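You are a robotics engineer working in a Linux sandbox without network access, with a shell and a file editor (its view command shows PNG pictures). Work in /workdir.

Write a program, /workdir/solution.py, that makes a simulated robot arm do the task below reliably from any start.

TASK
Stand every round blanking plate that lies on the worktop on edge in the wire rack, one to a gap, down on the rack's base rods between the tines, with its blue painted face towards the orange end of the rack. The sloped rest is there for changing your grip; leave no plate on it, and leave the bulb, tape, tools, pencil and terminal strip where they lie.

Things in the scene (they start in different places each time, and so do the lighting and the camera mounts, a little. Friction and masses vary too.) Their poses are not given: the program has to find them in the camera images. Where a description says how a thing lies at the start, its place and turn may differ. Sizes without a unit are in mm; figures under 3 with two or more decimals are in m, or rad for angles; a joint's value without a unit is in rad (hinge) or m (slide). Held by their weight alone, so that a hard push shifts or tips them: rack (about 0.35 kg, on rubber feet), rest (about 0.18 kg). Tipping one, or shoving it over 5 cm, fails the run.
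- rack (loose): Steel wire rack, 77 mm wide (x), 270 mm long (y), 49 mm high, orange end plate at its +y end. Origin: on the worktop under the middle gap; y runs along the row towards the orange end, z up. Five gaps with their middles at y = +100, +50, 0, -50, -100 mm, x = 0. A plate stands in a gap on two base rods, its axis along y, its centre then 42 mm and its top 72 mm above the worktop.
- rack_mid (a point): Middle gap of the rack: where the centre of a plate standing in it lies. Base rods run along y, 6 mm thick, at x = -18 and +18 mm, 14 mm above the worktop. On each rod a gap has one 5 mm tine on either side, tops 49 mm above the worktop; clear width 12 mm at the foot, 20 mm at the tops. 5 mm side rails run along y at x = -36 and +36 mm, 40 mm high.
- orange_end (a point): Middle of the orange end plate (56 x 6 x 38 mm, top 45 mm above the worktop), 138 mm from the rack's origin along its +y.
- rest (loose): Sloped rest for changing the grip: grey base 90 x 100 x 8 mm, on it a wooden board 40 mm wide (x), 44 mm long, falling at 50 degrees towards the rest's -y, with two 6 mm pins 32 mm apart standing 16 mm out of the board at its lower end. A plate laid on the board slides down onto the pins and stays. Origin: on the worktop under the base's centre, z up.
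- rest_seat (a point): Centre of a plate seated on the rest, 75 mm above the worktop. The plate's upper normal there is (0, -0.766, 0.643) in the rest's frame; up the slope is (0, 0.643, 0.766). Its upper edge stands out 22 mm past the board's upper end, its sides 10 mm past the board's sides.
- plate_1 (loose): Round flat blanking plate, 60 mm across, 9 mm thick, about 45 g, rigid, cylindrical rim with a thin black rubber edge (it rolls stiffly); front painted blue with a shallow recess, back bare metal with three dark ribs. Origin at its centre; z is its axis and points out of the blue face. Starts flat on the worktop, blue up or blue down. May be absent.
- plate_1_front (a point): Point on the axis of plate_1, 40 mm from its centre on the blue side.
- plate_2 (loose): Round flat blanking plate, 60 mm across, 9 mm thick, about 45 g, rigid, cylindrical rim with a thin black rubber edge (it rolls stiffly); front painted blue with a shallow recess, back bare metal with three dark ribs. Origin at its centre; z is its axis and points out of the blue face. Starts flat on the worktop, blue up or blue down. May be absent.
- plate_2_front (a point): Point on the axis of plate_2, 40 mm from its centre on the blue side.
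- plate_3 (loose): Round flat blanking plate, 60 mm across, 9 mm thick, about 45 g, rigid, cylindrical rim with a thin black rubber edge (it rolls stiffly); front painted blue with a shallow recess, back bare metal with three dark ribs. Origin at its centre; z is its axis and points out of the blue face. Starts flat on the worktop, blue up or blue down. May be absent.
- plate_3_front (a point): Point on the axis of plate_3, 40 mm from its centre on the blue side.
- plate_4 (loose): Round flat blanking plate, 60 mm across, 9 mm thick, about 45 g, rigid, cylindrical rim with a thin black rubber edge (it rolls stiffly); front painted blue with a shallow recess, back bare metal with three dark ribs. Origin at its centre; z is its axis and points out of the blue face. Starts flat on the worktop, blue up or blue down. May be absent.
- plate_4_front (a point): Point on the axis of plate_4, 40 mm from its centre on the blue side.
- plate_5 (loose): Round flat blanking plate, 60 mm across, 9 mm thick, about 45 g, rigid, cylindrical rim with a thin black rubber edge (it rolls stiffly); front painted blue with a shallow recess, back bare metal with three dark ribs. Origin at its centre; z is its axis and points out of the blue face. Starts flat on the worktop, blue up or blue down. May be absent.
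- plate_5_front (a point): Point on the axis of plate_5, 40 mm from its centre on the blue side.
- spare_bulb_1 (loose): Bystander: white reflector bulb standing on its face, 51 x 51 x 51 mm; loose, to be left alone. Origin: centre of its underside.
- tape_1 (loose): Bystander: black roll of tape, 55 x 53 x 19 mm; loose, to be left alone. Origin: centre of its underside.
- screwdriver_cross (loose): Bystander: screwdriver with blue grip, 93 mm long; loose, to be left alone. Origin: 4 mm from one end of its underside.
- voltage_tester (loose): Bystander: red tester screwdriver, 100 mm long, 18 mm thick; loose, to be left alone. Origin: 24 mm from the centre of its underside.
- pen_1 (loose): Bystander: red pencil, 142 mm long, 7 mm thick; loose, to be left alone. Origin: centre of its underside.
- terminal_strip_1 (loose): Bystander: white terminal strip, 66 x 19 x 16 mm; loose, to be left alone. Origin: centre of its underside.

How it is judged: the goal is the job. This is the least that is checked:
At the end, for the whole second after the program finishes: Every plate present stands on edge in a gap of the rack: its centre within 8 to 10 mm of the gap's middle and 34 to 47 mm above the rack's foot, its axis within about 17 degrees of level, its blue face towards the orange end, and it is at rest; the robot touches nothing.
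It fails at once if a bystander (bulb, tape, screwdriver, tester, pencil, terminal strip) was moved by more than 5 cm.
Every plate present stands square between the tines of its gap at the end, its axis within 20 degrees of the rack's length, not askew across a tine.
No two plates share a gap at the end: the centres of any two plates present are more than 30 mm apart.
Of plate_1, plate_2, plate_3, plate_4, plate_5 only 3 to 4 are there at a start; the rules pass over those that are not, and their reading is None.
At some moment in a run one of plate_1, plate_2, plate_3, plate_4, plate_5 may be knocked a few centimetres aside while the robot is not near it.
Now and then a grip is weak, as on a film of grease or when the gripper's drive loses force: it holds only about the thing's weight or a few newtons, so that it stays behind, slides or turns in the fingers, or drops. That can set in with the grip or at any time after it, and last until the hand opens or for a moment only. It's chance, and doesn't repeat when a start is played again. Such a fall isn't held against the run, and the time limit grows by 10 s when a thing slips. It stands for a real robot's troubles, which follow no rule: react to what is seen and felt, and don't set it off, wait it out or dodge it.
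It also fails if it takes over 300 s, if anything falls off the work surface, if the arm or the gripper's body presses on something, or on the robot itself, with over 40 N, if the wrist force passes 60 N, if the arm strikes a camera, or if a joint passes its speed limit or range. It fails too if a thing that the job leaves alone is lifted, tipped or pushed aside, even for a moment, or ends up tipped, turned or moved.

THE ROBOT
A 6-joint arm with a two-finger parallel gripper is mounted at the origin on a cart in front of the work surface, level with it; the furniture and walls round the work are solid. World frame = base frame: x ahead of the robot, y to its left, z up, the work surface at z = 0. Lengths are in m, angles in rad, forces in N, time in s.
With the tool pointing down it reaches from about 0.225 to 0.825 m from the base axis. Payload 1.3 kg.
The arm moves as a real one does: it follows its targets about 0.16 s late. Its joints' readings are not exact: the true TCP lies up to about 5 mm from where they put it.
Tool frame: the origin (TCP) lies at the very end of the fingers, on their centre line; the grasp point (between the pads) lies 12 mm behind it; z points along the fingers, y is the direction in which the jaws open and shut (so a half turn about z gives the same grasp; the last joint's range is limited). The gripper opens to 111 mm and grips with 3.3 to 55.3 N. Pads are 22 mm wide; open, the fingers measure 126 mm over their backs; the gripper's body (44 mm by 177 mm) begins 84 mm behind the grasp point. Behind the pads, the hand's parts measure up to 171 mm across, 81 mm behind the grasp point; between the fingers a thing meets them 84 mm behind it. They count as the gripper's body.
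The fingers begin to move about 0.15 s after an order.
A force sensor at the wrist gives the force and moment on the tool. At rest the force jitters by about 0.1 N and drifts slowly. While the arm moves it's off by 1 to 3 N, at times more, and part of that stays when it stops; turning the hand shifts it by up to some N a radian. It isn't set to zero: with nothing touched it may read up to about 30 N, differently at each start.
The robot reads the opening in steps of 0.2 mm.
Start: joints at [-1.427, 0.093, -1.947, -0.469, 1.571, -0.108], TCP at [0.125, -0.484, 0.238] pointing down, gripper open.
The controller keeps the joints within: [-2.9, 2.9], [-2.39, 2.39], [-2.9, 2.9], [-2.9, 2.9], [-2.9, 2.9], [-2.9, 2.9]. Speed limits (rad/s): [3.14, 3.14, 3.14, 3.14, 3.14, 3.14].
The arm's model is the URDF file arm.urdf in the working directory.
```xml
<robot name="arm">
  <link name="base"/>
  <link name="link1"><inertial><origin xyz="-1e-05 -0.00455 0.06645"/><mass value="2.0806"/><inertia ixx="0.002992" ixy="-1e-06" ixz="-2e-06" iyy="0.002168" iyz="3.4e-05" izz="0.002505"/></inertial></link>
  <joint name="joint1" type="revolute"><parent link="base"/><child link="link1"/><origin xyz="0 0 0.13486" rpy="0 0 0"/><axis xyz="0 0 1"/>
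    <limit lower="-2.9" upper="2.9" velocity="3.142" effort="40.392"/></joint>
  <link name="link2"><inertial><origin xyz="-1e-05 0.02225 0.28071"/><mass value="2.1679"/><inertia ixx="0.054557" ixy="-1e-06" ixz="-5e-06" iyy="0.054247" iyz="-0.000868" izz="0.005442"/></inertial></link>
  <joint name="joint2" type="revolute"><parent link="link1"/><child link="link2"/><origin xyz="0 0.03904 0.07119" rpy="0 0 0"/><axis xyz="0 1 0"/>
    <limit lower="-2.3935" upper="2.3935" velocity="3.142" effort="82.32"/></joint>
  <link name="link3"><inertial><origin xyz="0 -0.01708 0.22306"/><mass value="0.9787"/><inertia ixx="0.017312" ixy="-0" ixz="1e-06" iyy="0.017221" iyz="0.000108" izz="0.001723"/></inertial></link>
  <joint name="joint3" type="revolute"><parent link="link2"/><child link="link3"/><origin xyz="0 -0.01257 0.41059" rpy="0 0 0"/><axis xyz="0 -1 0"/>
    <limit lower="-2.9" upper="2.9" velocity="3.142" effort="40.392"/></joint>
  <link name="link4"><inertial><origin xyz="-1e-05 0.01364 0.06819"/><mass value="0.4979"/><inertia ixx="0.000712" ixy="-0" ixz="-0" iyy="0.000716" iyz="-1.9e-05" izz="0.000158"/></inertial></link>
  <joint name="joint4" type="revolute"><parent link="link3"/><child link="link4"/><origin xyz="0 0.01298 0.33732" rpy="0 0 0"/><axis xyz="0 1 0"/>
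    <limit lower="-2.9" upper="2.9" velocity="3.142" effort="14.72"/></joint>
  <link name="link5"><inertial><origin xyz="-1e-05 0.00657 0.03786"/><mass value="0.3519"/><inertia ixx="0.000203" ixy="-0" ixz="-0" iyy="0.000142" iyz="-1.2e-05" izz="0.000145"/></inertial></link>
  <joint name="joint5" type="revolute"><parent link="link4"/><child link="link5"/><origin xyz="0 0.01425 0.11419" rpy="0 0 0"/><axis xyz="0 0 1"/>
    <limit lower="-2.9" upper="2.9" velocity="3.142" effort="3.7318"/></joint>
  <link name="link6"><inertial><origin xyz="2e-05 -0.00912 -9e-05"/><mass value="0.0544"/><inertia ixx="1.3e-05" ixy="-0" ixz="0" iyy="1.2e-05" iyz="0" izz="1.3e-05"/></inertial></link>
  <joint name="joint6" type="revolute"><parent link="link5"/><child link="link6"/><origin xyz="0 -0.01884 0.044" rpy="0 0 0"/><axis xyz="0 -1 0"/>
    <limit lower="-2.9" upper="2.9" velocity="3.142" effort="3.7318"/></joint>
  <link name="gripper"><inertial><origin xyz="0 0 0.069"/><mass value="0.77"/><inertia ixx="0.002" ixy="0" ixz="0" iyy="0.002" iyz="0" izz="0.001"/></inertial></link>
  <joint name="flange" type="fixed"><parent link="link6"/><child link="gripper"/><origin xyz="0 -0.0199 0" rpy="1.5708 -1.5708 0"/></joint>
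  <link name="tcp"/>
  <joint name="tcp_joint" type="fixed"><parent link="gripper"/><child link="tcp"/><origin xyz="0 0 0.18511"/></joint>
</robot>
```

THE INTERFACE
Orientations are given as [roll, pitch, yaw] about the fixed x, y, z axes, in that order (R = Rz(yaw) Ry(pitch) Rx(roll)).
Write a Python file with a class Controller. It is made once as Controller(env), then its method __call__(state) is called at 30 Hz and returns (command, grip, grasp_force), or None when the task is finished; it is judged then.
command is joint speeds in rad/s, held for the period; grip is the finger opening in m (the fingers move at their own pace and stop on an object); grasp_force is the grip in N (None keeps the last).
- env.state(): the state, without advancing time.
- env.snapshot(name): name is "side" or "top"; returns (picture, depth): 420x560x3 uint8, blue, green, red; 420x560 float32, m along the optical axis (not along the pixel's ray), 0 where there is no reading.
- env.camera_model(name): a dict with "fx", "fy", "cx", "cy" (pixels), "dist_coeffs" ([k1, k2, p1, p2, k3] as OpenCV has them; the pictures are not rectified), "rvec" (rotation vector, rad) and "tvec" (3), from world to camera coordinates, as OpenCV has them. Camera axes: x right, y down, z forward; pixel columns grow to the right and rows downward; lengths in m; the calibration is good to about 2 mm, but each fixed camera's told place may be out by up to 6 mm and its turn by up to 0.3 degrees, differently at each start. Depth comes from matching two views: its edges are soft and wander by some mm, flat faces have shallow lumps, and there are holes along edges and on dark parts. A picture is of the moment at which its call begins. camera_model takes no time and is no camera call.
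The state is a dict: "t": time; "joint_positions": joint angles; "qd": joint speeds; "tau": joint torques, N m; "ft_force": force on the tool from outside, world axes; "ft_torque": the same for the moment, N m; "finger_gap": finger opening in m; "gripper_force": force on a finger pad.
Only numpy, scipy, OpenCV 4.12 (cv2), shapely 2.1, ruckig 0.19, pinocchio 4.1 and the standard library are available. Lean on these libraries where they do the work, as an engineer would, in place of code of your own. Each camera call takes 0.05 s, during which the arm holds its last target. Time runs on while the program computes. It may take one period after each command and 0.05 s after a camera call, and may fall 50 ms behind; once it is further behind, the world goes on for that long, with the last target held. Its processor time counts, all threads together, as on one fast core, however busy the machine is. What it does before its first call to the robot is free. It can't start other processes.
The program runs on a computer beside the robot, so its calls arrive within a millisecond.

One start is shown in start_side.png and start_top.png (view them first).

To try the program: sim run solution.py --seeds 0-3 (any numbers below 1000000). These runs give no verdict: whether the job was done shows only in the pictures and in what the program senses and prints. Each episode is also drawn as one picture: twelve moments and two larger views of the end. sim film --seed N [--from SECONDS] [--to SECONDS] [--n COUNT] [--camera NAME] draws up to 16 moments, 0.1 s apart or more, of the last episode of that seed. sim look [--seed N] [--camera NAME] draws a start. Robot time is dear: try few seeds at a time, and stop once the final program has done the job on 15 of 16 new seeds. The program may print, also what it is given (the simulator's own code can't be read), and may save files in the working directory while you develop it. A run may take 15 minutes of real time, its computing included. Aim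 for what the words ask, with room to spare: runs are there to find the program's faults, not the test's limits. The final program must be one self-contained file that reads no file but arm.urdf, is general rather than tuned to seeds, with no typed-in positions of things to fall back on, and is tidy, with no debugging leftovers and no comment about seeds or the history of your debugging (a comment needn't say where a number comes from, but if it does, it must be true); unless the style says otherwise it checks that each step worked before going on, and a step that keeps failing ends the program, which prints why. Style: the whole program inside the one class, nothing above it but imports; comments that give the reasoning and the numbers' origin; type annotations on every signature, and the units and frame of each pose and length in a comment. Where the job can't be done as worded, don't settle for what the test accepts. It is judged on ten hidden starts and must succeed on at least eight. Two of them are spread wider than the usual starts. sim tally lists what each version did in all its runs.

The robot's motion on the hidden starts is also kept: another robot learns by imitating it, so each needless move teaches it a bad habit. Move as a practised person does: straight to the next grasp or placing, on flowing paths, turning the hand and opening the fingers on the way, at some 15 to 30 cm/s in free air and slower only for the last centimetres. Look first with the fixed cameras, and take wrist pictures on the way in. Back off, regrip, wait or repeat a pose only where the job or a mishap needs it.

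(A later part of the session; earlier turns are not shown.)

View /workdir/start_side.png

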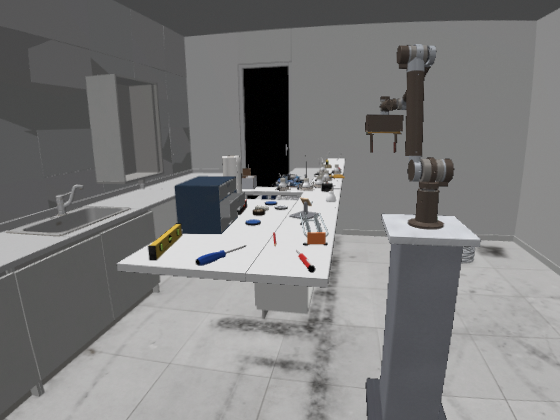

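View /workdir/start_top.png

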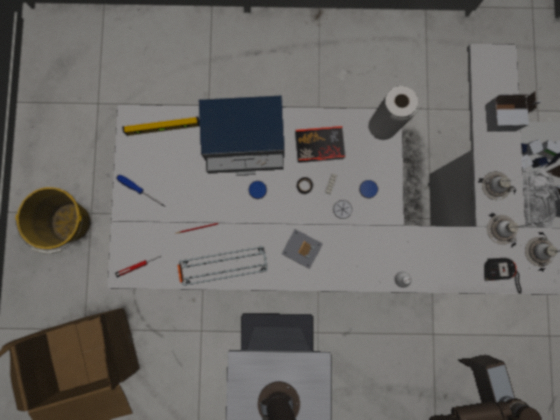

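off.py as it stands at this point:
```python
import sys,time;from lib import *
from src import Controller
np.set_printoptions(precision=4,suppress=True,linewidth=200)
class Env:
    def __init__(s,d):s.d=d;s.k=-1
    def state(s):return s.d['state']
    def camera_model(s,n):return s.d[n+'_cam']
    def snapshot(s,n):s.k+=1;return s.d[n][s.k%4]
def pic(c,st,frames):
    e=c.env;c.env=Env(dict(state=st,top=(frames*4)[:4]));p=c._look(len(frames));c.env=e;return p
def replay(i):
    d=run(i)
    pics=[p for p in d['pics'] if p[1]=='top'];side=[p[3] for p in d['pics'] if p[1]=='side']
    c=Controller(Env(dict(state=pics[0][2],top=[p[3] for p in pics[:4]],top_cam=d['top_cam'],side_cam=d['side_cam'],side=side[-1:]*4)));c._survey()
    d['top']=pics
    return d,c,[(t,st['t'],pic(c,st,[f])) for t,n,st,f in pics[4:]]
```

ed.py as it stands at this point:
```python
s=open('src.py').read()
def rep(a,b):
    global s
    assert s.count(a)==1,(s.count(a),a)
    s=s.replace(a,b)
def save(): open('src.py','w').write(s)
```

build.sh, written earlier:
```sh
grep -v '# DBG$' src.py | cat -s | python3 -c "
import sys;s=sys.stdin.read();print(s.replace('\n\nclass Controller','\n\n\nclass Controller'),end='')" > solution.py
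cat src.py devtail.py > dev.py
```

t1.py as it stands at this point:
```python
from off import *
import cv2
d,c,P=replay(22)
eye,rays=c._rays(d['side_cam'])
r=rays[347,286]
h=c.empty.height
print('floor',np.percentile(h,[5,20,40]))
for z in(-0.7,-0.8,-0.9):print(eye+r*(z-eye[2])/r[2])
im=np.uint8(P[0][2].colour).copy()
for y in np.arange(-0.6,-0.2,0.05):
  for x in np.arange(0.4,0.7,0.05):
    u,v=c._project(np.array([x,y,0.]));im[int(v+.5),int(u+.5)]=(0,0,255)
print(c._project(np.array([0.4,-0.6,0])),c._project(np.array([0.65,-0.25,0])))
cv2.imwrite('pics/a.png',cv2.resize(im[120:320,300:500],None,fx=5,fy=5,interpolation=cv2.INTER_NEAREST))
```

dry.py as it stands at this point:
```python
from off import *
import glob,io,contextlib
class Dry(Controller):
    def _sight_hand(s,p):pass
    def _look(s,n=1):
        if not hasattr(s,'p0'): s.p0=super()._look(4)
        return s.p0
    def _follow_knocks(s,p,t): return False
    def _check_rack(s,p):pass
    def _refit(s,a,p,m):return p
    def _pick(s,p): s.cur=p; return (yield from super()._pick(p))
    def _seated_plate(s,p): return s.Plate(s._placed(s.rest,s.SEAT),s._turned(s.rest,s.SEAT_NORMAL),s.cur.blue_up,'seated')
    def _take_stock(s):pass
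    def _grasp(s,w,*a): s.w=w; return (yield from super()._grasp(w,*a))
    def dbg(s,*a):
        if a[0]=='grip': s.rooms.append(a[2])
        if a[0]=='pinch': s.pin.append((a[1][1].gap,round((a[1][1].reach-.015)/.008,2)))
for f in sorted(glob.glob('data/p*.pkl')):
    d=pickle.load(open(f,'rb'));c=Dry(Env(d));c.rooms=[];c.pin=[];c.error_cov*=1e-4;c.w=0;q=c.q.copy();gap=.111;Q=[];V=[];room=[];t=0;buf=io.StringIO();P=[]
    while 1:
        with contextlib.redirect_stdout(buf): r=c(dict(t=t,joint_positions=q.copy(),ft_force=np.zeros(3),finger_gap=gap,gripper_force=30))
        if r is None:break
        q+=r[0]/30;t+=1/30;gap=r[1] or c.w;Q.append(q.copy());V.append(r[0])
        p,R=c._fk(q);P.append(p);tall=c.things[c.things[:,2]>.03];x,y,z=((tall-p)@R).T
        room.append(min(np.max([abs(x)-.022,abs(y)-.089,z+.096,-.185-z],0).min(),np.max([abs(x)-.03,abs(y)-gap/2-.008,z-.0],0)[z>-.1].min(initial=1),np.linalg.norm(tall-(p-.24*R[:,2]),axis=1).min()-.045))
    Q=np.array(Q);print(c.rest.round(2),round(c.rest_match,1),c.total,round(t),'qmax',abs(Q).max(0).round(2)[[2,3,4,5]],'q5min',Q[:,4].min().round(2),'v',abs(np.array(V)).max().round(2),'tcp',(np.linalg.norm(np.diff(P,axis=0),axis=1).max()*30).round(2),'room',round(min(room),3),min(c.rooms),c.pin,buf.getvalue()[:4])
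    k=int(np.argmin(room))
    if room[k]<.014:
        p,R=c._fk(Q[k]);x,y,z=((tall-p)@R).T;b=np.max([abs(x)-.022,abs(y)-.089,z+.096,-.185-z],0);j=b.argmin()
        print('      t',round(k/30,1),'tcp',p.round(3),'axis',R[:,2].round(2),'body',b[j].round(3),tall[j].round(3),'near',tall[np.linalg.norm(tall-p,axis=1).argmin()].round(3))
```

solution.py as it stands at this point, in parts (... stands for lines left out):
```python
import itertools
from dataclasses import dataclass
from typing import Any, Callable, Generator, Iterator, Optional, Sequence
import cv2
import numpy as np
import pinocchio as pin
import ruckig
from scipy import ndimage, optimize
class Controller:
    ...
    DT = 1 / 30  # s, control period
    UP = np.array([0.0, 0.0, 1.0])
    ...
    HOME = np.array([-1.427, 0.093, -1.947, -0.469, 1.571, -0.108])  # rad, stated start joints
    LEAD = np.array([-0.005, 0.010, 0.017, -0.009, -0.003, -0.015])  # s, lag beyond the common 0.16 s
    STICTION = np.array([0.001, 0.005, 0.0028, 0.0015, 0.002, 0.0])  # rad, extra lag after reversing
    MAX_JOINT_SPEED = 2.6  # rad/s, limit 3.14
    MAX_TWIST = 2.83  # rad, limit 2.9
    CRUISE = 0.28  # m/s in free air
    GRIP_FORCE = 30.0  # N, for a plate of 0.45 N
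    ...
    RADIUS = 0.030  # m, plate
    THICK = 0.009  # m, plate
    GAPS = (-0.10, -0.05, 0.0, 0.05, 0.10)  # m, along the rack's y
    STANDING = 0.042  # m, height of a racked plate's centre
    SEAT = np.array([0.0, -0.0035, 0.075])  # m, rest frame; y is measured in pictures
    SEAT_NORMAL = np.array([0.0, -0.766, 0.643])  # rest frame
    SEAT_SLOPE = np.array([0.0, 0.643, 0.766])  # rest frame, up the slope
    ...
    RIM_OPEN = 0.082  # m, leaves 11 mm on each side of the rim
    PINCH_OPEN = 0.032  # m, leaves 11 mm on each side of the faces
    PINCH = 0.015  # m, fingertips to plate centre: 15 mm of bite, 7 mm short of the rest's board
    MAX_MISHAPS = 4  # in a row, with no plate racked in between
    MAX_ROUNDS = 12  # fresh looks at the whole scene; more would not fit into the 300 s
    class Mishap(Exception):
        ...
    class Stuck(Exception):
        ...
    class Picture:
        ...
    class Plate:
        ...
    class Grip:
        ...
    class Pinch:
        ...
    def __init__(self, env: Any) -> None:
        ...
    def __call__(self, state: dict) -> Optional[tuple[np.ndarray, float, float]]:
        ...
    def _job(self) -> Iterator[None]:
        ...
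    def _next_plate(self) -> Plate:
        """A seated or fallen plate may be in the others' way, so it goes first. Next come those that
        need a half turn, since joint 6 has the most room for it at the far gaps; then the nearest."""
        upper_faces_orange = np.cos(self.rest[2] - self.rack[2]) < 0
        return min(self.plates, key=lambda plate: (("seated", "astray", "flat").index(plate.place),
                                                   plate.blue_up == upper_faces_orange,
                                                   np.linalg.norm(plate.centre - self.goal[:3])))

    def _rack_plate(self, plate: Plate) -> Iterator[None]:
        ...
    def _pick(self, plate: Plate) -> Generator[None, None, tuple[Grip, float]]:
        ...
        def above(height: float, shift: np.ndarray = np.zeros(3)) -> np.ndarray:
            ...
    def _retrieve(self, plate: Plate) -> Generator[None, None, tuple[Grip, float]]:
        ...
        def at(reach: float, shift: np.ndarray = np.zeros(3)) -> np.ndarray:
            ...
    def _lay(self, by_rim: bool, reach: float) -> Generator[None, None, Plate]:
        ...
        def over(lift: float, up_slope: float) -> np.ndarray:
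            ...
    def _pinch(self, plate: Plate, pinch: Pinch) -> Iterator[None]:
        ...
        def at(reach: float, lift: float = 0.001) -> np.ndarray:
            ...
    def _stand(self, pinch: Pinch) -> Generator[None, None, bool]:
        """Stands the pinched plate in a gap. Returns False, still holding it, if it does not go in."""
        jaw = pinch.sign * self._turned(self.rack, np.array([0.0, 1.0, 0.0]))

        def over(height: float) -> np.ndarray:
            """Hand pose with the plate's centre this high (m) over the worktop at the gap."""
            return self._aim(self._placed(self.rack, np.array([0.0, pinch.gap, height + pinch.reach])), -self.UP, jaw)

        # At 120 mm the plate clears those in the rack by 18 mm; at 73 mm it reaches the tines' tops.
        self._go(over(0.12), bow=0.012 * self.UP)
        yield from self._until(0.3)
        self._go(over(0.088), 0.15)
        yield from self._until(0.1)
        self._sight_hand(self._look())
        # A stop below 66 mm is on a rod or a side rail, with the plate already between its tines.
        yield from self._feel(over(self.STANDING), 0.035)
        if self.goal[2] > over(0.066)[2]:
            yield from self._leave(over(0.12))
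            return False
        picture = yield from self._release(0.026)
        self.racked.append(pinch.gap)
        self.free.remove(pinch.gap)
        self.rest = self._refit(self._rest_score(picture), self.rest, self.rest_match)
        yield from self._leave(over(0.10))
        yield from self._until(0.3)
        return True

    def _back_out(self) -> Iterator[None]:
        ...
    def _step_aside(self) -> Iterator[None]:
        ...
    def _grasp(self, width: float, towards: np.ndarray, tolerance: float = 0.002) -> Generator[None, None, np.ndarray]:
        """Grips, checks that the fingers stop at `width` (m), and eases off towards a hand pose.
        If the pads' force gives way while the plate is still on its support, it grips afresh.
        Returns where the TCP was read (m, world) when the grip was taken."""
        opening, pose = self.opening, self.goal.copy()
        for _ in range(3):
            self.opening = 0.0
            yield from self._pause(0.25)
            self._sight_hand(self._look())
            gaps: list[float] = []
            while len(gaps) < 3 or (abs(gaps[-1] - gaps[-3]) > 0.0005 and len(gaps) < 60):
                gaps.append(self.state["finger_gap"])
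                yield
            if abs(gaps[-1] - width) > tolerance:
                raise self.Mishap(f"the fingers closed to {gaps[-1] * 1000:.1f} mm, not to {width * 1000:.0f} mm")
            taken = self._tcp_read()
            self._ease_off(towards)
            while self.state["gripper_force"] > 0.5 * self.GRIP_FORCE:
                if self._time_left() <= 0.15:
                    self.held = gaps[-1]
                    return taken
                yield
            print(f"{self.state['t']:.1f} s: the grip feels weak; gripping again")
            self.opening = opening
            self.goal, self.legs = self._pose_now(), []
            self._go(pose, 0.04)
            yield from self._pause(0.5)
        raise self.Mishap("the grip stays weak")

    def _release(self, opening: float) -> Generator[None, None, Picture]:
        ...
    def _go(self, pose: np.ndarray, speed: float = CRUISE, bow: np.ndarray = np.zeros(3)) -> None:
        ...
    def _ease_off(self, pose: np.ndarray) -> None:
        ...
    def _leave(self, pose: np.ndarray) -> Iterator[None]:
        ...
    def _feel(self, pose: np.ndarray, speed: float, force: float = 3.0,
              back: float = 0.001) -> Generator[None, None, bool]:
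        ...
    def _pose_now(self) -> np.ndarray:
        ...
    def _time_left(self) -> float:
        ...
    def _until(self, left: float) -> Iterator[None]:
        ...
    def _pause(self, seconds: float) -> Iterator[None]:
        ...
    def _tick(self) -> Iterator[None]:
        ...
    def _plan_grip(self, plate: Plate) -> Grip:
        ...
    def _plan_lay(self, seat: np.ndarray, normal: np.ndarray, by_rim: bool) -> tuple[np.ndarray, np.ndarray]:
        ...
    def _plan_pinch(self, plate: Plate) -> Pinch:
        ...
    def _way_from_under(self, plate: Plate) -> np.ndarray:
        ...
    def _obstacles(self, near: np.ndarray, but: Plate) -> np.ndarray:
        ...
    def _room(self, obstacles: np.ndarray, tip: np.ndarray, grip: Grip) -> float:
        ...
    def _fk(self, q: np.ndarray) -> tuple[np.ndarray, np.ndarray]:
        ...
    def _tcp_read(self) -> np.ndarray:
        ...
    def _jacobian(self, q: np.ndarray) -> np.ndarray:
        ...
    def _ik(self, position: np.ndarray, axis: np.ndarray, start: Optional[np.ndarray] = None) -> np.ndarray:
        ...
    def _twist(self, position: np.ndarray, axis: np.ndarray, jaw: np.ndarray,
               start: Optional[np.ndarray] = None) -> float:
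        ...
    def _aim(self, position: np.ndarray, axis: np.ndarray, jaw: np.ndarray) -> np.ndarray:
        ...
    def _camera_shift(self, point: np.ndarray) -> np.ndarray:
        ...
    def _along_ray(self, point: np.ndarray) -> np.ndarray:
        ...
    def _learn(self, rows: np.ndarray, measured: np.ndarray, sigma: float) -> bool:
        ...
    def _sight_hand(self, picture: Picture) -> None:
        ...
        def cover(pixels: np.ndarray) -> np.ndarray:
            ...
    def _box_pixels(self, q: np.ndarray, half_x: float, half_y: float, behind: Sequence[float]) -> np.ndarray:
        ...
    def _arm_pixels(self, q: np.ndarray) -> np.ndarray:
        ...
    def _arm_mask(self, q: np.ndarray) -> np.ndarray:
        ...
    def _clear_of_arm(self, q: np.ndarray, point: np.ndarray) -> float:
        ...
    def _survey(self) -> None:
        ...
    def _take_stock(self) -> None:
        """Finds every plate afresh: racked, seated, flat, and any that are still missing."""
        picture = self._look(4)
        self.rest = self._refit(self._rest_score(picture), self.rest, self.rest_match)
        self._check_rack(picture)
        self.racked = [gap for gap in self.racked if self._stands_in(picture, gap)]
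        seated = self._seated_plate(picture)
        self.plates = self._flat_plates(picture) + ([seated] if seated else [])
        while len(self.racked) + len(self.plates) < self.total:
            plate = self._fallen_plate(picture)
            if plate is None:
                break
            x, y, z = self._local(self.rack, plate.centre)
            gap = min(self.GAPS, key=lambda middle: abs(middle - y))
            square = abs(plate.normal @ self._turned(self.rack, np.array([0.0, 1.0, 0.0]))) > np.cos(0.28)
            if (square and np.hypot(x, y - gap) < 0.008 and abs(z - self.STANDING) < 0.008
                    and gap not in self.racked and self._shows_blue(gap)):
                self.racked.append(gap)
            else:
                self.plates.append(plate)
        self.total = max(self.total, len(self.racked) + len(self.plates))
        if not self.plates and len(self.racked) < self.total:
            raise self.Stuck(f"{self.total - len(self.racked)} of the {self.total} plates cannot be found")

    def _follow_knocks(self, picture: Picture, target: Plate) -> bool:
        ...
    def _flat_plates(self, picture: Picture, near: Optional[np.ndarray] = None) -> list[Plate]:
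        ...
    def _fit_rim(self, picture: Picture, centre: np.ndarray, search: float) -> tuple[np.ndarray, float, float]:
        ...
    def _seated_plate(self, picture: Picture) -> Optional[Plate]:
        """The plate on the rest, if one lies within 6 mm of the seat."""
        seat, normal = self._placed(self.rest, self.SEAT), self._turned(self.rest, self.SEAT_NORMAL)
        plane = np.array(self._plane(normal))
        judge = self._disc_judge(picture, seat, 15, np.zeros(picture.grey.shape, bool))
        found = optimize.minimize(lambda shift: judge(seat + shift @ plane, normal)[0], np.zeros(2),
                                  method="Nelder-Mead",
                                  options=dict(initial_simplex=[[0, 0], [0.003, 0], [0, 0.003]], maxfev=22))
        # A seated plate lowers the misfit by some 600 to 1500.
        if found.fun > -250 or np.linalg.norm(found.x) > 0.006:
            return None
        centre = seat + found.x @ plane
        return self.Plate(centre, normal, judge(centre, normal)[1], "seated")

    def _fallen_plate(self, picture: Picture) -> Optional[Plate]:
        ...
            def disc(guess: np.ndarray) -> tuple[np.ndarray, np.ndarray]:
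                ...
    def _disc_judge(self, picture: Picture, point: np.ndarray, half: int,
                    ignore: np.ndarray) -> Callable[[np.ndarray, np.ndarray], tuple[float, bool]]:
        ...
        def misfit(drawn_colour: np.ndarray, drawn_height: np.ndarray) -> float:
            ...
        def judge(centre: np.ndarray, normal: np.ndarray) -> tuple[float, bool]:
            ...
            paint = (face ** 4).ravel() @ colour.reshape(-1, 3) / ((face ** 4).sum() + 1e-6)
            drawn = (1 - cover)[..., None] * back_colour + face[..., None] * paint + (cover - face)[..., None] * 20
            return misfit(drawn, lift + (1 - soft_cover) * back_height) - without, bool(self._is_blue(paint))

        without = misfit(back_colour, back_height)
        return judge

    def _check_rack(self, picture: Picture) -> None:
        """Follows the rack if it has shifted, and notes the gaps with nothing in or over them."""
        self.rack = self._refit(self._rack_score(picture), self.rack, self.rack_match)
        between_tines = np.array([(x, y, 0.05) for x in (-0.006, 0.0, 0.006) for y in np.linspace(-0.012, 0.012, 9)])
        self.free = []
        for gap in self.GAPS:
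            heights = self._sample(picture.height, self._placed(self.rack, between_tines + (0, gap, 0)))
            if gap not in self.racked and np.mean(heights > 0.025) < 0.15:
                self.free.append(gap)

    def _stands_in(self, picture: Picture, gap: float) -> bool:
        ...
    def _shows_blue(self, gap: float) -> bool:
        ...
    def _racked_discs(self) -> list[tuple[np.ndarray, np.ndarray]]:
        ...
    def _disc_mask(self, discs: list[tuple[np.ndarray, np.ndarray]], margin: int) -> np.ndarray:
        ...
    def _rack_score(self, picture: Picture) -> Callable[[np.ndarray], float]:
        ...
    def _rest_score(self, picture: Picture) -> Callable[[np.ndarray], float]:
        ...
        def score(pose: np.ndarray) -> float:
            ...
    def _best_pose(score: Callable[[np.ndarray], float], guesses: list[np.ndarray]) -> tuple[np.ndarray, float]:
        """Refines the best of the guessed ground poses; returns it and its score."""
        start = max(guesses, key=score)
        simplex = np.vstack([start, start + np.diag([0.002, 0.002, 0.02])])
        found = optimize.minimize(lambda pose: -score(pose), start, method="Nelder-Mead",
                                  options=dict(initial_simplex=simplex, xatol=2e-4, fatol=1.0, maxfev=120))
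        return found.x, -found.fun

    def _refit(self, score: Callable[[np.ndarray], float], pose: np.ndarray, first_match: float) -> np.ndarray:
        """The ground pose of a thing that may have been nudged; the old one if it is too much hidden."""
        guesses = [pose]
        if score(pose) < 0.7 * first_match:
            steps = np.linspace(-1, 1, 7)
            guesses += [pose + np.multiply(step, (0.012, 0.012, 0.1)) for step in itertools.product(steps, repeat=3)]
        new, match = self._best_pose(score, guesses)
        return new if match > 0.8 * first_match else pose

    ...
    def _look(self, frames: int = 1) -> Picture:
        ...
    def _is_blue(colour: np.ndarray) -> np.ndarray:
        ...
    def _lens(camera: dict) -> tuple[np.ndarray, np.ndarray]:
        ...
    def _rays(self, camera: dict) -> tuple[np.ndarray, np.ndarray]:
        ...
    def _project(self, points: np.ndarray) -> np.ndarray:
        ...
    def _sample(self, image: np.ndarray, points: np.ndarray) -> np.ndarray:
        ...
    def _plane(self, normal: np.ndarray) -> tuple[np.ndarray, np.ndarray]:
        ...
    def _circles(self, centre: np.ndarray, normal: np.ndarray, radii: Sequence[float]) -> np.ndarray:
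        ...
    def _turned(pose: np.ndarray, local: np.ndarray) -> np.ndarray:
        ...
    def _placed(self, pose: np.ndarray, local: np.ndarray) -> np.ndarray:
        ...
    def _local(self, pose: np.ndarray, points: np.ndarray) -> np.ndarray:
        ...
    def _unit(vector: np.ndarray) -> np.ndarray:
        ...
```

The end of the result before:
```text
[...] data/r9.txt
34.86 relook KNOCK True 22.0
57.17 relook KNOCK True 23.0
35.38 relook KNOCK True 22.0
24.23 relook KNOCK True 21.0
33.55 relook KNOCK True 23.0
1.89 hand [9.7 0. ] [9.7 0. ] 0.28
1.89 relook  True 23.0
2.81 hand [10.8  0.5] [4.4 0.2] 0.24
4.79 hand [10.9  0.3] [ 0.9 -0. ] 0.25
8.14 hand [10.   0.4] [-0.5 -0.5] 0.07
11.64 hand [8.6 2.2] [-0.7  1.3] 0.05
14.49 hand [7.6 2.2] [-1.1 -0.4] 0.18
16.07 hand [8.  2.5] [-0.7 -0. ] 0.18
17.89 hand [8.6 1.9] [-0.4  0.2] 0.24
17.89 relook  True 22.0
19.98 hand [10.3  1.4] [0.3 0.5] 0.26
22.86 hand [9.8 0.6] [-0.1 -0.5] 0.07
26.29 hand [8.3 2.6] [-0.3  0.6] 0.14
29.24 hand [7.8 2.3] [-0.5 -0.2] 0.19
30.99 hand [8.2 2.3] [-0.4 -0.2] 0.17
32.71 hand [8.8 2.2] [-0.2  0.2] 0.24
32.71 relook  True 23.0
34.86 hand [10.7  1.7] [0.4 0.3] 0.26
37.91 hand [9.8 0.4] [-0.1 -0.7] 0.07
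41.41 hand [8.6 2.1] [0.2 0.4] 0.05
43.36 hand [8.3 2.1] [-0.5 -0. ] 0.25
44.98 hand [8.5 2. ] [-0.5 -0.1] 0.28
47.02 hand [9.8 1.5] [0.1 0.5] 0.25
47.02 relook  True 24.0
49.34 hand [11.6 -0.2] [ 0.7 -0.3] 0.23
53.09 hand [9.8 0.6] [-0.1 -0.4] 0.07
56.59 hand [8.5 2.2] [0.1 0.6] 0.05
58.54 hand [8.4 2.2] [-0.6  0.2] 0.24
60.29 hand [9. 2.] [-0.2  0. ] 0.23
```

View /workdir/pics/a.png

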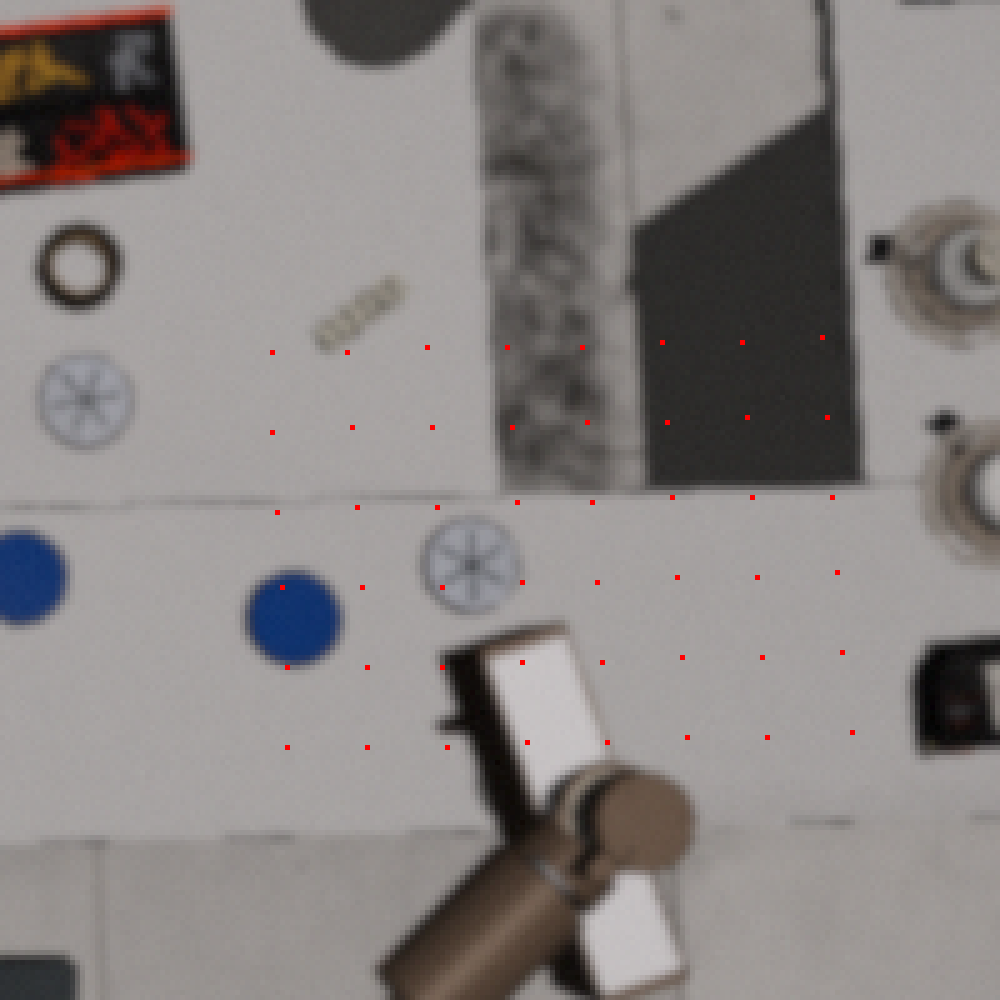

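```bash
cd /workdir && cat > t1.py <<'E'
from off import *
import cv2
d,c,P=replay(22)
t=[cv2.resize(cv2.imread(f'pics/film_{k}_2006.png')[905:965,238:298],None,fx=8,fy=8,interpolation=cv2.INTER_CUBIC) for k in(63,64)]
row=[]
for tt,_,p in P:
    if any(abs(tt-x)<0.1 for x in (16.1,31.0,45.0,60.3)):
        u,v=np.int32(c._project(c._placed(c.rest,np.zeros(3))))
        im=np.uint8(p.colour).copy();m=c._arm_mask(p.joints)
        im[m&~cv2.erode(np.uint8(m),np.ones((3,3))).astype(bool)]=(0,0,255)
        row.append(cv2.resize(im[v-40:v+40,u-40:u+40],(240,240),interpolation=cv2.INTER_CUBIC))
        sc=c._rest_score(p);print(tt,sc(c.rest)/c.rest_match)
        for dx in np.arange(-0.012,0.0121,0.003):
            print([round(float(sc(c.rest+[dx,0,a])/c.rest_match),2) for a in np.arange(-0.15,0.151,0.03)])
cv2.imwrite('pics/a.png',np.vstack([np.hstack(t),np.hstack(row[:4])]))
E
python3 t1.py
```

View /workdir/pics/a.png

```text
Traceback (most recent call last):
  File "/workdir/t1.py", line 7, in <module>
    if any(abs(tt-x)<0.1 for x in (16.1,31.0,45.0,60.3)):
       ~~~^^^^^^^^^^^^^^^^^^^^^^^^^^^^^^^^^^^^^^^^^^^^^^
  File "/workdir/t1.py", line 7, in <genexpr>
    if any(abs(tt-x)<0.1 for x in (16.1,31.0,45.0,60.3)):
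               ~~^~
TypeError: unsupported operand type(s) for -: 'str' and 'float'
```

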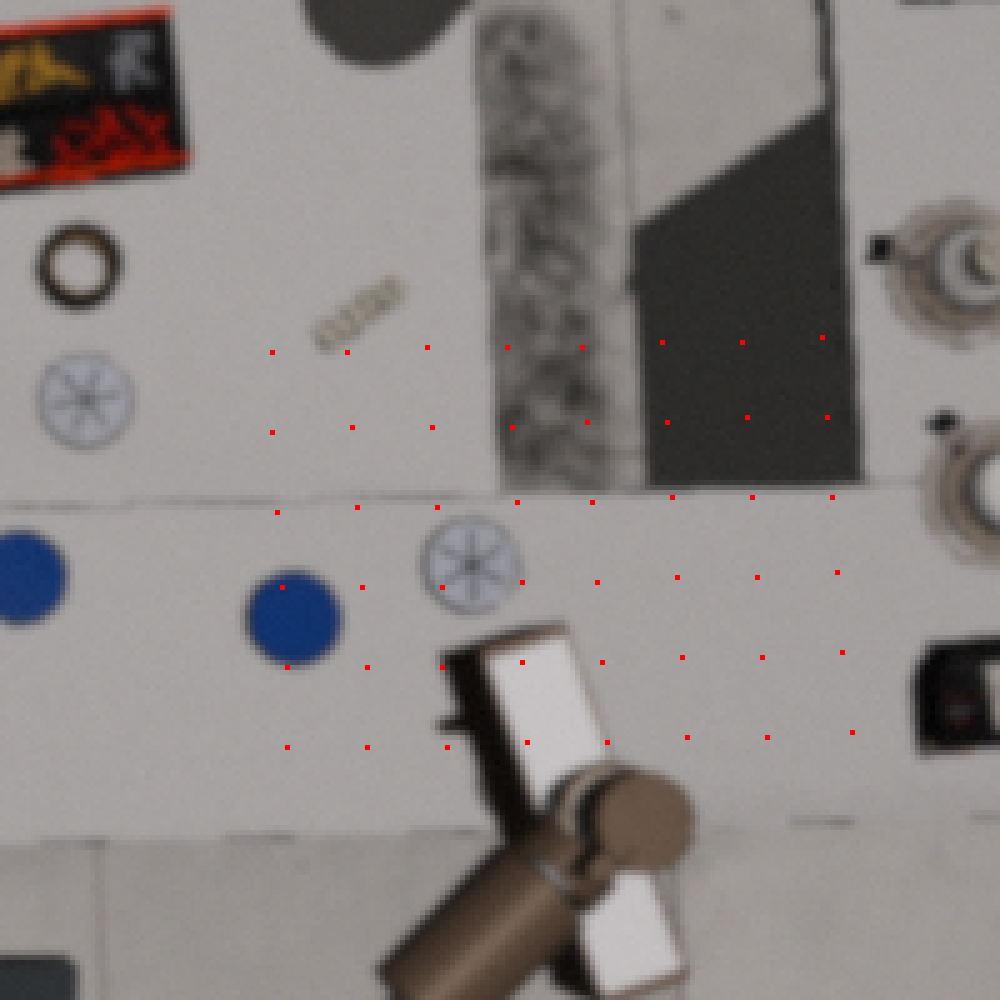

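```bash
cd /workdir && sed -i 's/for tt,_,p in P/for _,tt,p in P/' t1.py && python3 t1.py
```

View /workdir/pics/a.png

```text
16.075 1.0104293303768013
[0.48, 0.47, 0.46, 0.45, 0.47, 0.47, 0.47, 0.47, 0.47, 0.45, 0.45]
[0.55, 0.52, 0.51, 0.5, 0.49, 0.52, 0.52, 0.54, 0.54, 0.53, 0.53]
[0.68, 0.67, 0.65, 0.62, 0.6, 0.6, 0.63, 0.66, 0.68, 0.67, 0.65]
[0.77, 0.81, 0.84, 0.85, 0.83, 0.82, 0.84, 0.83, 0.82, 0.81, 0.78]
[0.87, 0.89, 0.92, 0.95, 1.0, 1.01, 0.96, 0.92, 0.88, 0.86, 0.86]
[0.88, 0.89, 0.9, 0.95, 0.96, 0.94, 0.9, 0.86, 0.82, 0.8, 0.79]
[0.75, 0.77, 0.79, 0.81, 0.81, 0.78, 0.75, 0.72, 0.69, 0.66, 0.64]
[0.65, 0.63, 0.62, 0.61, 0.6, 0.59, 0.57, 0.56, 0.53, 0.51, 0.52]
[0.53, 0.54, 0.54, 0.51, 0.48, 0.47, 0.46, 0.43, 0.41, 0.42, 0.44]
30.9917 0.8671331595378023
[0.42, 0.42, 0.43, 0.44, 0.46, 0.46, 0.47, 0.5, 0.5, 0.51, 0.5]
[0.48, 0.47, 0.45, 0.45, 0.47, 0.48, 0.5, 0.53, 0.56, 0.57, 0.59]
[0.56, 0.56, 0.55, 0.55, 0.56, 0.56, 0.62, 0.65, 0.68, 0.69, 0.68]
[0.64, 0.65, 0.68, 0.69, 0.71, 0.73, 0.77, 0.78, 0.78, 0.77, 0.75]
[0.8, 0.8, 0.8, 0.81, 0.84, 0.87, 0.85, 0.83, 0.79, 0.78, 0.79]
[0.85, 0.86, 0.88, 0.89, 0.87, 0.83, 0.81, 0.8, 0.79, 0.79, 0.77]
[0.74, 0.78, 0.81, 0.82, 0.81, 0.8, 0.77, 0.74, 0.72, 0.71, 0.71]
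[0.63, 0.64, 0.64, 0.64, 0.65, 0.67, 0.67, 0.69, 0.68, 0.67, 0.64]
[0.49, 0.5, 0.5, 0.51, 0.53, 0.57, 0.6, 0.62, 0.63, 0.64, 0.64]
44.975 0.8733683111843027
[0.32, 0.33, 0.33, 0.32, 0.39, 0.44, 0.46, 0.48, 0.5, 0.52, 0.52]
[0.47, 0.48, 0.47, 0.49, 0.49, 0.49, 0.52, 0.55, 0.56, 0.56, 0.56]
[0.61, 0.63, 0.67, 0.65, 0.61, 0.63, 0.64, 0.63, 0.6, 0.58, 0.55]
[0.69, 0.74, 0.78, 0.81, 0.82, 0.8, 0.77, 0.71, 0.66, 0.61, 0.59]
[0.72, 0.79, 0.82, 0.86, 0.87, 0.87, 0.86, 0.81, 0.76, 0.71, 0.66]
[0.69, 0.76, 0.8, 0.82, 0.83, 0.84, 0.83, 0.82, 0.8, 0.77, 0.73]
[0.62, 0.68, 0.72, 0.75, 0.76, 0.78, 0.79, 0.81, 0.8, 0.79, 0.78]
[0.58, 0.59, 0.64, 0.65, 0.68, 0.72, 0.75, 0.77, 0.77, 0.77, 0.77]
[0.53, 0.56, 0.59, 0.62, 0.64, 0.67, 0.7, 0.71, 0.72, 0.74, 0.77]
60.2917 0.7103965523130662
[0.57, 0.55, 0.53, 0.52, 0.53, 0.52, 0.52, 0.5, 0.52, 0.52, 0.51]
[0.57, 0.54, 0.5, 0.48, 0.49, 0.49, 0.48, 0.47, 0.47, 0.47, 0.49]
[0.54, 0.52, 0.51, 0.51, 0.49, 0.49, 0.49, 0.49, 0.51, 0.5, 0.5]
[0.56, 0.59, 0.61, 0.62, 0.58, 0.57, 0.58, 0.57, 0.56, 0.54, 0.52]
[0.59, 0.61, 0.62, 0.65, 0.7, 0.71, 0.69, 0.66, 0.64, 0.65, 0.66]
[0.61, 0.61, 0.63, 0.68, 0.69, 0.71, 0.68, 0.7, 0.71, 0.71, 0.72]
[0.52, 0.51, 0.52, 0.56, 0.6, 0.65, 0.69, 0.71, 0.71, 0.7, 0.71]
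[0.44, 0.44, 0.45, 0.49, 0.53, 0.58, 0.61, 0.64, 0.67, 0.68, 0.7]
[0.4, 0.43, 0.46, 0.49, 0.5, 0.52, 0.55, 0.57, 0.6, 0.62, 0.65]
```

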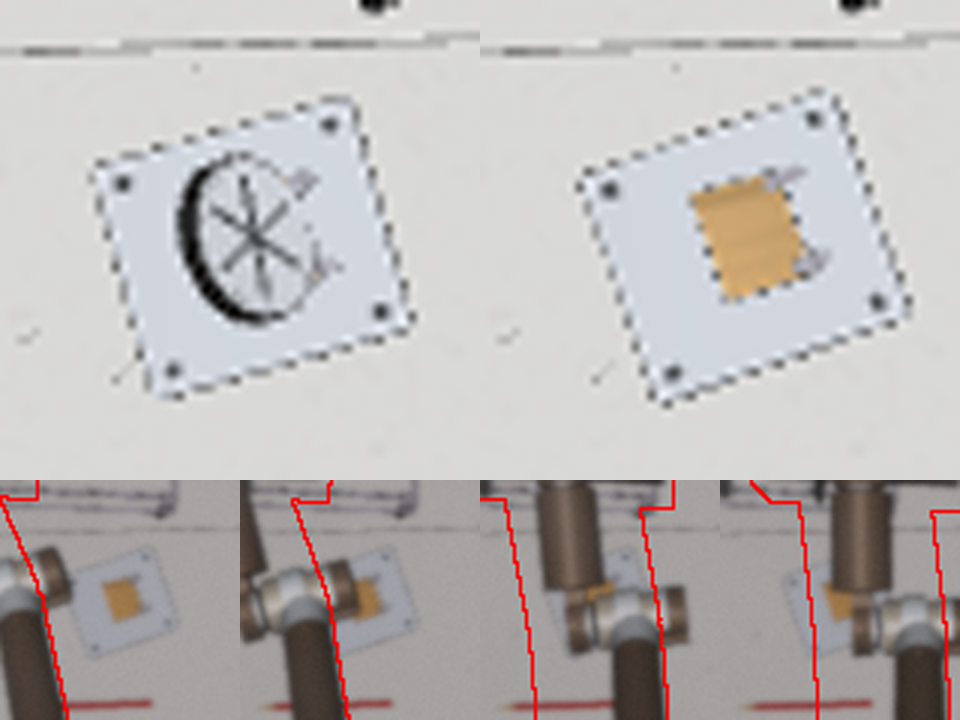

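```bash
cd /workdir && cat > e1.py <<'E'
from ed import *
rep("""        picture = yield from self._release(0.026)
        self.racked.append(pinch.gap)
        self.free.remove(pinch.gap)
        self.rest = self._refit(self._rest_score(picture), self.rest, self.rest_match)
""","""        yield from self._release(0.026)
        self.racked.append(pinch.gap)
        self.free.remove(pinch.gap)
""")
rep("""            yield from self._pause(0.25)
            self._sight_hand(self._look())
""","""            yield from self._pause(0.25)
            picture = self._look()
            self._sight_hand(picture)
            # The arm's edges would pass for the rest's. Its corners lie 21 pixels from its middle,
            # and the wrist sticks out of the arm's mask by up to 12.
            if self._clear_of_arm(picture.joints, self._placed(self.rest, np.zeros(3))) > 33:
                self._check_rest(picture)
            else: self.dbg('rest hidden')  # DBG
""")
rep("""        self.rest = self._refit(self._rest_score(picture), self.rest, self.rest_match)
        self._check_rack(picture)
""","""        self._check_rest(picture)
        self._check_rack(picture)
""")
rep("""    def _check_rack(self, picture: Picture) -> None:""","""    def _check_rest(self, picture: Picture) -> None:
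        \"\"\"Follows the rest if it has shifted. A plate on the board can take away half of its score.\"\"\"
        self.rest = self._refit(self._rest_score(picture), self.rest, self.rest_match, 0.45)

    def _check_rack(self, picture: Picture) -> None:""")
rep("self.rack, self.rack_match)\n        between","self.rack, self.rack_match, 0.8)\n        between")
rep("""    def _refit(self, score: Callable[[np.ndarray], float], pose: np.ndarray, first_match: float) -> np.ndarray:
        \"\"\"The ground pose of a thing that may have been nudged; the old one if it is too much hidden.\"\"\"
        guesses = [pose]
        if score(pose) < 0.7 * first_match:""","""    def _refit(self, score: Callable[[np.ndarray], float], pose: np.ndarray, first_match: float,
               least: float) -> np.ndarray:
        \"\"\"The ground pose of a thing that may have been nudged. The old one is kept if the best fit
        reaches less than the share `least` of the score in the first view.\"\"\"
        guesses = [pose]
        if score(pose) < 0.8 * first_match:""")
rep("match > 0.8 * first_match else","match > least * first_match else")
rep("if one lies within 6 mm of the seat","if one lies within 9 mm of the seat")
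rep("np.linalg.norm(found.x) > 0.006","np.linalg.norm(found.x) > 0.009")
rep("""        \"\"\"A seated or fallen plate may be in the others' way, so it goes first. Next come those that
        need a half turn, since joint 6 has the most room for it at the far gaps; then the nearest.\"\"\"
        upper_faces_orange = np.cos(self.rest[2] - self.rack[2]) < 0
        return min(self.plates, key=lambda plate: (("seated", "astray", "flat").index(plate.place),
                                                   plate.blue_up == upper_faces_orange,
                                                   np.linalg.norm(plate.centre - self.goal[:3])))
""","""        \"\"\"A seated or fallen plate may be in the others' way, so it goes first; then one within 60 mm
        of the worktop's edge, where a knock would be the end of it. Next come those that need a half
        turn, since joint 6 has the most room for it at the far gaps; then the nearest.\"\"\"
        upper_faces_orange = np.cos(self.rest[2] - self.rack[2]) < 0

        def rank(plate: Controller.Plate) -> tuple[int, bool, bool, float]:
            around = self._sample(self.empty.height, self._circles(plate.centre, self.UP, (0.06,)))
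            return (("seated", "astray", "flat").index(plate.place), around.min() > -0.2,
                    plate.blue_up == upper_faces_orange, np.linalg.norm(plate.centre - self.goal[:3]))

        return min(self.plates, key=rank)
""")
save()
E
python3 e1.py && sh build.sh; cat dry2.py; cat > t2.py <<'E'
from off import *
import glob,pickle,cv2,time
rng=np.random.default_rng(0)
for f in sorted(glob.glob('data/p*.pkl')):
    d=pickle.load(open(f,'rb'));c=Controller(Env(d));c._survey();p=c._look(1)
    true=c.rest.copy();out=[]
    # paint a seated plate over the board
    q=c._look(4)
    m=c._disc_mask([(c._placed(c.rest,c.SEAT),c._turned(c.rest,c.SEAT_NORMAL))],1);m2=cv2.erode(np.uint8(m),np.ones((5,5)))>0
    m=cv2.erode(np.uint8(m),np.ones((2,2)))>0
    q.colour[m]=25;q.colour[m2]=c.white*1.05;q.grey=q.colour.mean(2)
    for pic_ in (p,q):
        e=[]
        for k in range(6):
            c.rest=true+(rng.uniform(-1,1,3)*[0.009,0.009,0.1] if k else 0);t=time.process_time();c._check_rest(pic_);t=time.process_time()-t
            e.append(np.r_[np.linalg.norm((c.rest-true)[:2])*1000,abs(c.rest-true)[2],t])
        out.append((np.max(e,0).round(2),round(c._rest_score(pic_)(true)/c.rest_match,2)))
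    print(f,round(c.rest_match,1),out,[int(c._sample(c.empty.height,c._circles(pl.centre,c.UP,(0.06,))).min()<-0.2) for pl in c.plates])
E
python3 t2.py
```

```text
from off import *
import glob,io,contextlib
class Dry(Controller):
    def _sight_hand(s,p):pass
    def _look(s,n=1):
        if not hasattr(s,'p0'): s.p0=super()._look(4)
        return s.p0
    def _follow_knocks(s,p,t): return False
    def _check_rack(s,p):pass
    def _refit(s,a,p,m):return p
    def _pick(s,p): s.cur=p; return (yield from super()._pick(p))
    def _seated_plate(s,p): return s.Plate(s._placed(s.rest,s.SEAT),s._turned(s.rest,s.SEAT_NORMAL),s.cur.blue_up,'seated')
    def _survey(s):
        super()._survey();s.rest=s.R0;s.things[:,2]/=1.1
    def _take_stock(s):pass
    def _grasp(s,w,*a): s.w=w; return (yield from super()._grasp(w,*a))
    def dbg(s,*a):
        if a[0]=='grip': s.rooms.append(a[2])
        if a[0]=='pinch': s.pin.append((a[1][1].gap,round((a[1][1].reach-.015)/.008,2)))
import itertools
for R0 in itertools.product((.38,.58,.63),(-.15,0,.14),(-1.1,-.6,.6,1.1)):
    f='data/p4.pkl'
    d=pickle.load(open(f,'rb'));c=Dry(Env(d));c.rooms=[];c.R0=np.array(R0);c.pin=[];c.error_cov*=1e-4;c.w=0;q=c.q.copy();gap=.111;Q=[];V=[];room=[];t=0;buf=io.StringIO();P=[]
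    while 1:
        with contextlib.redirect_stdout(buf): r=c(dict(t=t,joint_positions=q.copy(),ft_force=np.zeros(3),finger_gap=gap,gripper_force=30))
        if r is None:break
        q+=r[0]/30;t+=1/30;gap=r[1] or c.w;Q.append(q.copy());V.append(r[0])
        p,R=c._fk(q);P.append(p);tall=c.things[c.things[:,2]>.03];x,y,z=((tall-p)@R).T
        room.append(min(np.max([abs(x)-.022,abs(y)-.089,z+.096,-.185-z],0).min(),np.max([abs(x)-.03,abs(y)-gap/2-.008,z-.0],0)[z>-.1].min(initial=1),np.linalg.norm(tall-(p-.24*R[:,2]),axis=1).min()-.045))
    Q=np.array(Q);print(c.rest.round(2),round(c.rest_match,1),c.total,round(t),'qmax',abs(Q).max(0).round(2)[[2,3,4,5]],'q5min',Q[:,4].min().round(2),'v',abs(np.array(V)).max().round(2),'tcp',(np.linalg.norm(np.diff(P,axis=0),axis=1).max()*30).round(2),'room',round(min(room),3),min(c.rooms),c.pin,buf.getvalue()[:4])
    k=int(np.argmin(room))
    if room[k]<.014:
        p,R=c._fk(Q[k]);x,y,z=((tall-p)@R).T;b=np.max([abs(x)-.022,abs(y)-.089,z+.096,-.185-z],0);j=b.argmin()
        print('      t',round(k/30,1),'tcp',p.round(3),'axis',R[:,2].round(2),'body',b[j].round(3),tall[j].round(3),'near',tall[np.linalg.norm(tall-p,axis=1).argmin()].round(3))
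data/p0.pkl 9.3 [(array([0.02, 0.  , 0.09]), np.float64(1.0)), (array([0.43, 0.  , 0.08]), np.float64(0.78))] [0, 0, 0]
data/p1.pkl 8.0 [(array([0.07, 0.  , 0.1 ]), np.float64(1.0)), (array([0.36, 0.  , 0.09]), np.float64(0.74))] [0, 0, 0, 0]
data/p11105.pkl 8.1 [(array([0.19, 0.  , 0.15]), np.float64(1.01)), (array([1.63, 0.  , 0.13]), np.float64(0.71))] [0, 0, 1]
data/p13163.pkl 8.0 [(array([0.06, 0.  , 0.09]), np.float64(1.01)), (array([0.16, 0.  , 0.12]), np.float64(0.73))] [0, 0, 0]
data/p2.pkl 9.1 [(array([0.06, 0.01, 0.08]), np.float64(1.0)), (array([0.17, 0.  , 0.11]), np.float64(0.72))] [0, 0, 0, 0]
data/p22396.pkl 8.3 [(array([0.02, 0.  , 0.1 ]), np.float64(1.01)), (array([0.06, 0.  , 0.08]), np.float64(0.79))] [0, 0, 0, 0]
data/p23973.pkl 7.2 [(array([0.05, 0.  , 0.08]), np.float64(1.01)), (array([0.47, 0.  , 0.09]), np.float64(0.64))] [0, 0, 0, 0]
data/p3.pkl 8.4 [(array([0.04, 0.  , 0.08]), np.float64(1.0)), (array([0.19, 0.  , 0.09]), np.float64(0.81))] [0, 0, 0]
data/p32978.pkl 9.9 [(array([0.06, 0.  , 0.08]), np.float64(1.0)), (array([0.95, 0.01, 0.09]), np.float64(0.78))] [1, 0, 0, 0]
data/p4.pkl 6.6 [(array([0.12, 0.  , 0.08]), np.float64(1.0)), (array([0.65, 0.01, 0.08]), np.float64(0.72))] [0, 0, 0, 0]
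data/p4199.pkl 8.2 [(array([0.08, 0.  , 0.16]), np.float64(1.0)), (array([1.18, 0.  , 0.15]), np.float64(0.85))] [0, 0, 0, 0]
data/p42295.pkl 6.6 [(array([0.08, 0.  , 0.13]), np.float64(1.01)), (array([0.03, 0.  , 0.15]), np.float64(0.61))] [0, 0, 0, 0]
data/p45602.pkl 7.6 [(array([0.03, 0.  , 0.09]), np.float64(1.01)), (array([1.49, 0.  , 0.1 ]), np.float64(0.71))] [0, 0, 0]
data/p5.pkl 7.6 [(array([0.09, 0.  , 0.13]), np.float64(1.0)), (array([0.15, 0.  , 0.15]), np.float64(0.69))] [0, 0, 0, 0]
data/p55106.pkl 8.0 [(array([0.27, 0.  , 0.13]), np.float64(1.01)), (array([0.63, 0.01, 0.11]), np.float64(0.79))] [0, 0, 0, 0]
data/p55979.pkl 5.7 [(array([0.14, 0.02, 0.09]), np.float64(1.0)), (array([20.08,  0.19,  0.09]), np.float64(0.64))] [0, 0, 0, 0]
data/p5803.pkl 6.6 [(array([0.24, 0.  , 0.03]), np.float64(1.0)), (array([0.17, 0.  , 0.08]), np.float64(0.77))] [0, 0, 0, 0]
data/p5915.pkl 7.0 [(array([0.11, 0.  , 0.1 ]), np.float64(1.0)), (array([0.41, 0.  , 0.08]), np.float64(0.65))] [0, 0, 0]
data/p6.pkl 8.2 [(array([0.08, 0.  , 0.08]), np.float64(1.01)), (array([0.7 , 0.01, 0.08]), np.float64(0.67))] [1, 0, 0]
data/p60116.pkl 8.7 [(array([0.18, 0.  , 0.15]), np.float64(1.01)), (array([0.31, 0.  , 0.08]), np.float64(0.74))] [0, 0, 0, 0]
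data/p6340.pkl 8.3 [(array([0.06, 0.  , 0.08]), np.float64(1.0)), (array([0.38, 0.  , 0.09]), np.float64(0.84))] [0, 0, 0]
data/p7.pkl 6.5 [(array([0.21, 0.  , 0.08]), np.float64(1.01)), (array([0.22, 0.  , 0.09]), np.float64(0.7))] [0, 0, 0]
data/p72917.pkl 7.5 [(array([0.08, 0.  , 0.09]), np.float64(1.0)), (array([0.03, 0.  , 0.08]), np.float64(0.71))] [1, 0, 0]
data/p80762.pkl 9.0 [(array([0.11, 0.  , 0.12]), np.float64(1.0)), (array([0.5 , 0.  , 0.12]), np.float64(0.76))] [1, 0, 0]
data/p81477.pkl 7.9 [(array([0.12, 0.  , 0.12]), np.float64(1.0)), (array([0.44, 0.  , 0.11]), np.float64(0.69))] [0, 0, 1, 0]
data/p84486.pkl 7.0 [(array([0.15, 0.  , 0.1 ]), np.float64(1.01)), (array([0.31, 0.01, 0.1 ]), np.float64(0.65))] [0, 0, 0, 0]
data/p88191.pkl 7.4 [(array([0.06, 0.  , 0.1 ]), np.float64(1.01)), (array([0.36, 0.  , 0.09]), np.float64(0.75))] [0, 0, 0]
data/p8961.pkl 7.6 [(array([0.13, 0.  , 0.14]), np.float64(1.0)), (array([0.5 , 0.  , 0.13]), np.float64(0.75))] [0, 0, 0, 0]
data/p90635.pkl 8.3 [(array([0.15, 0.  , 0.12]), np.float64(1.0)), (array([0.2 , 0.  , 0.13]), np.float64(0.8))] [0, 0, 0, 0]
data/p94274.pkl 6.7 [(array([0.01, 0.  , 0.09]), np.float64(1.0)), (array([0.19, 0.  , 0.08]), np.float64(0.74))] [0, 0, 0]
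data/p98299.pkl 8.7 [(array([0.15, 0.  , 0.08]), np.float64(1.0)), (array([0.1 , 0.  , 0.09]), np.float64(0.75))] [0, 1, 0, 0]
data/p99198.pkl 7.5 [(array([0.19, 0.  , 0.09]), np.float64(1.01)), (array([0.24, 0.01, 0.08]), np.float64(0.77))] [0, 0, 0]
```

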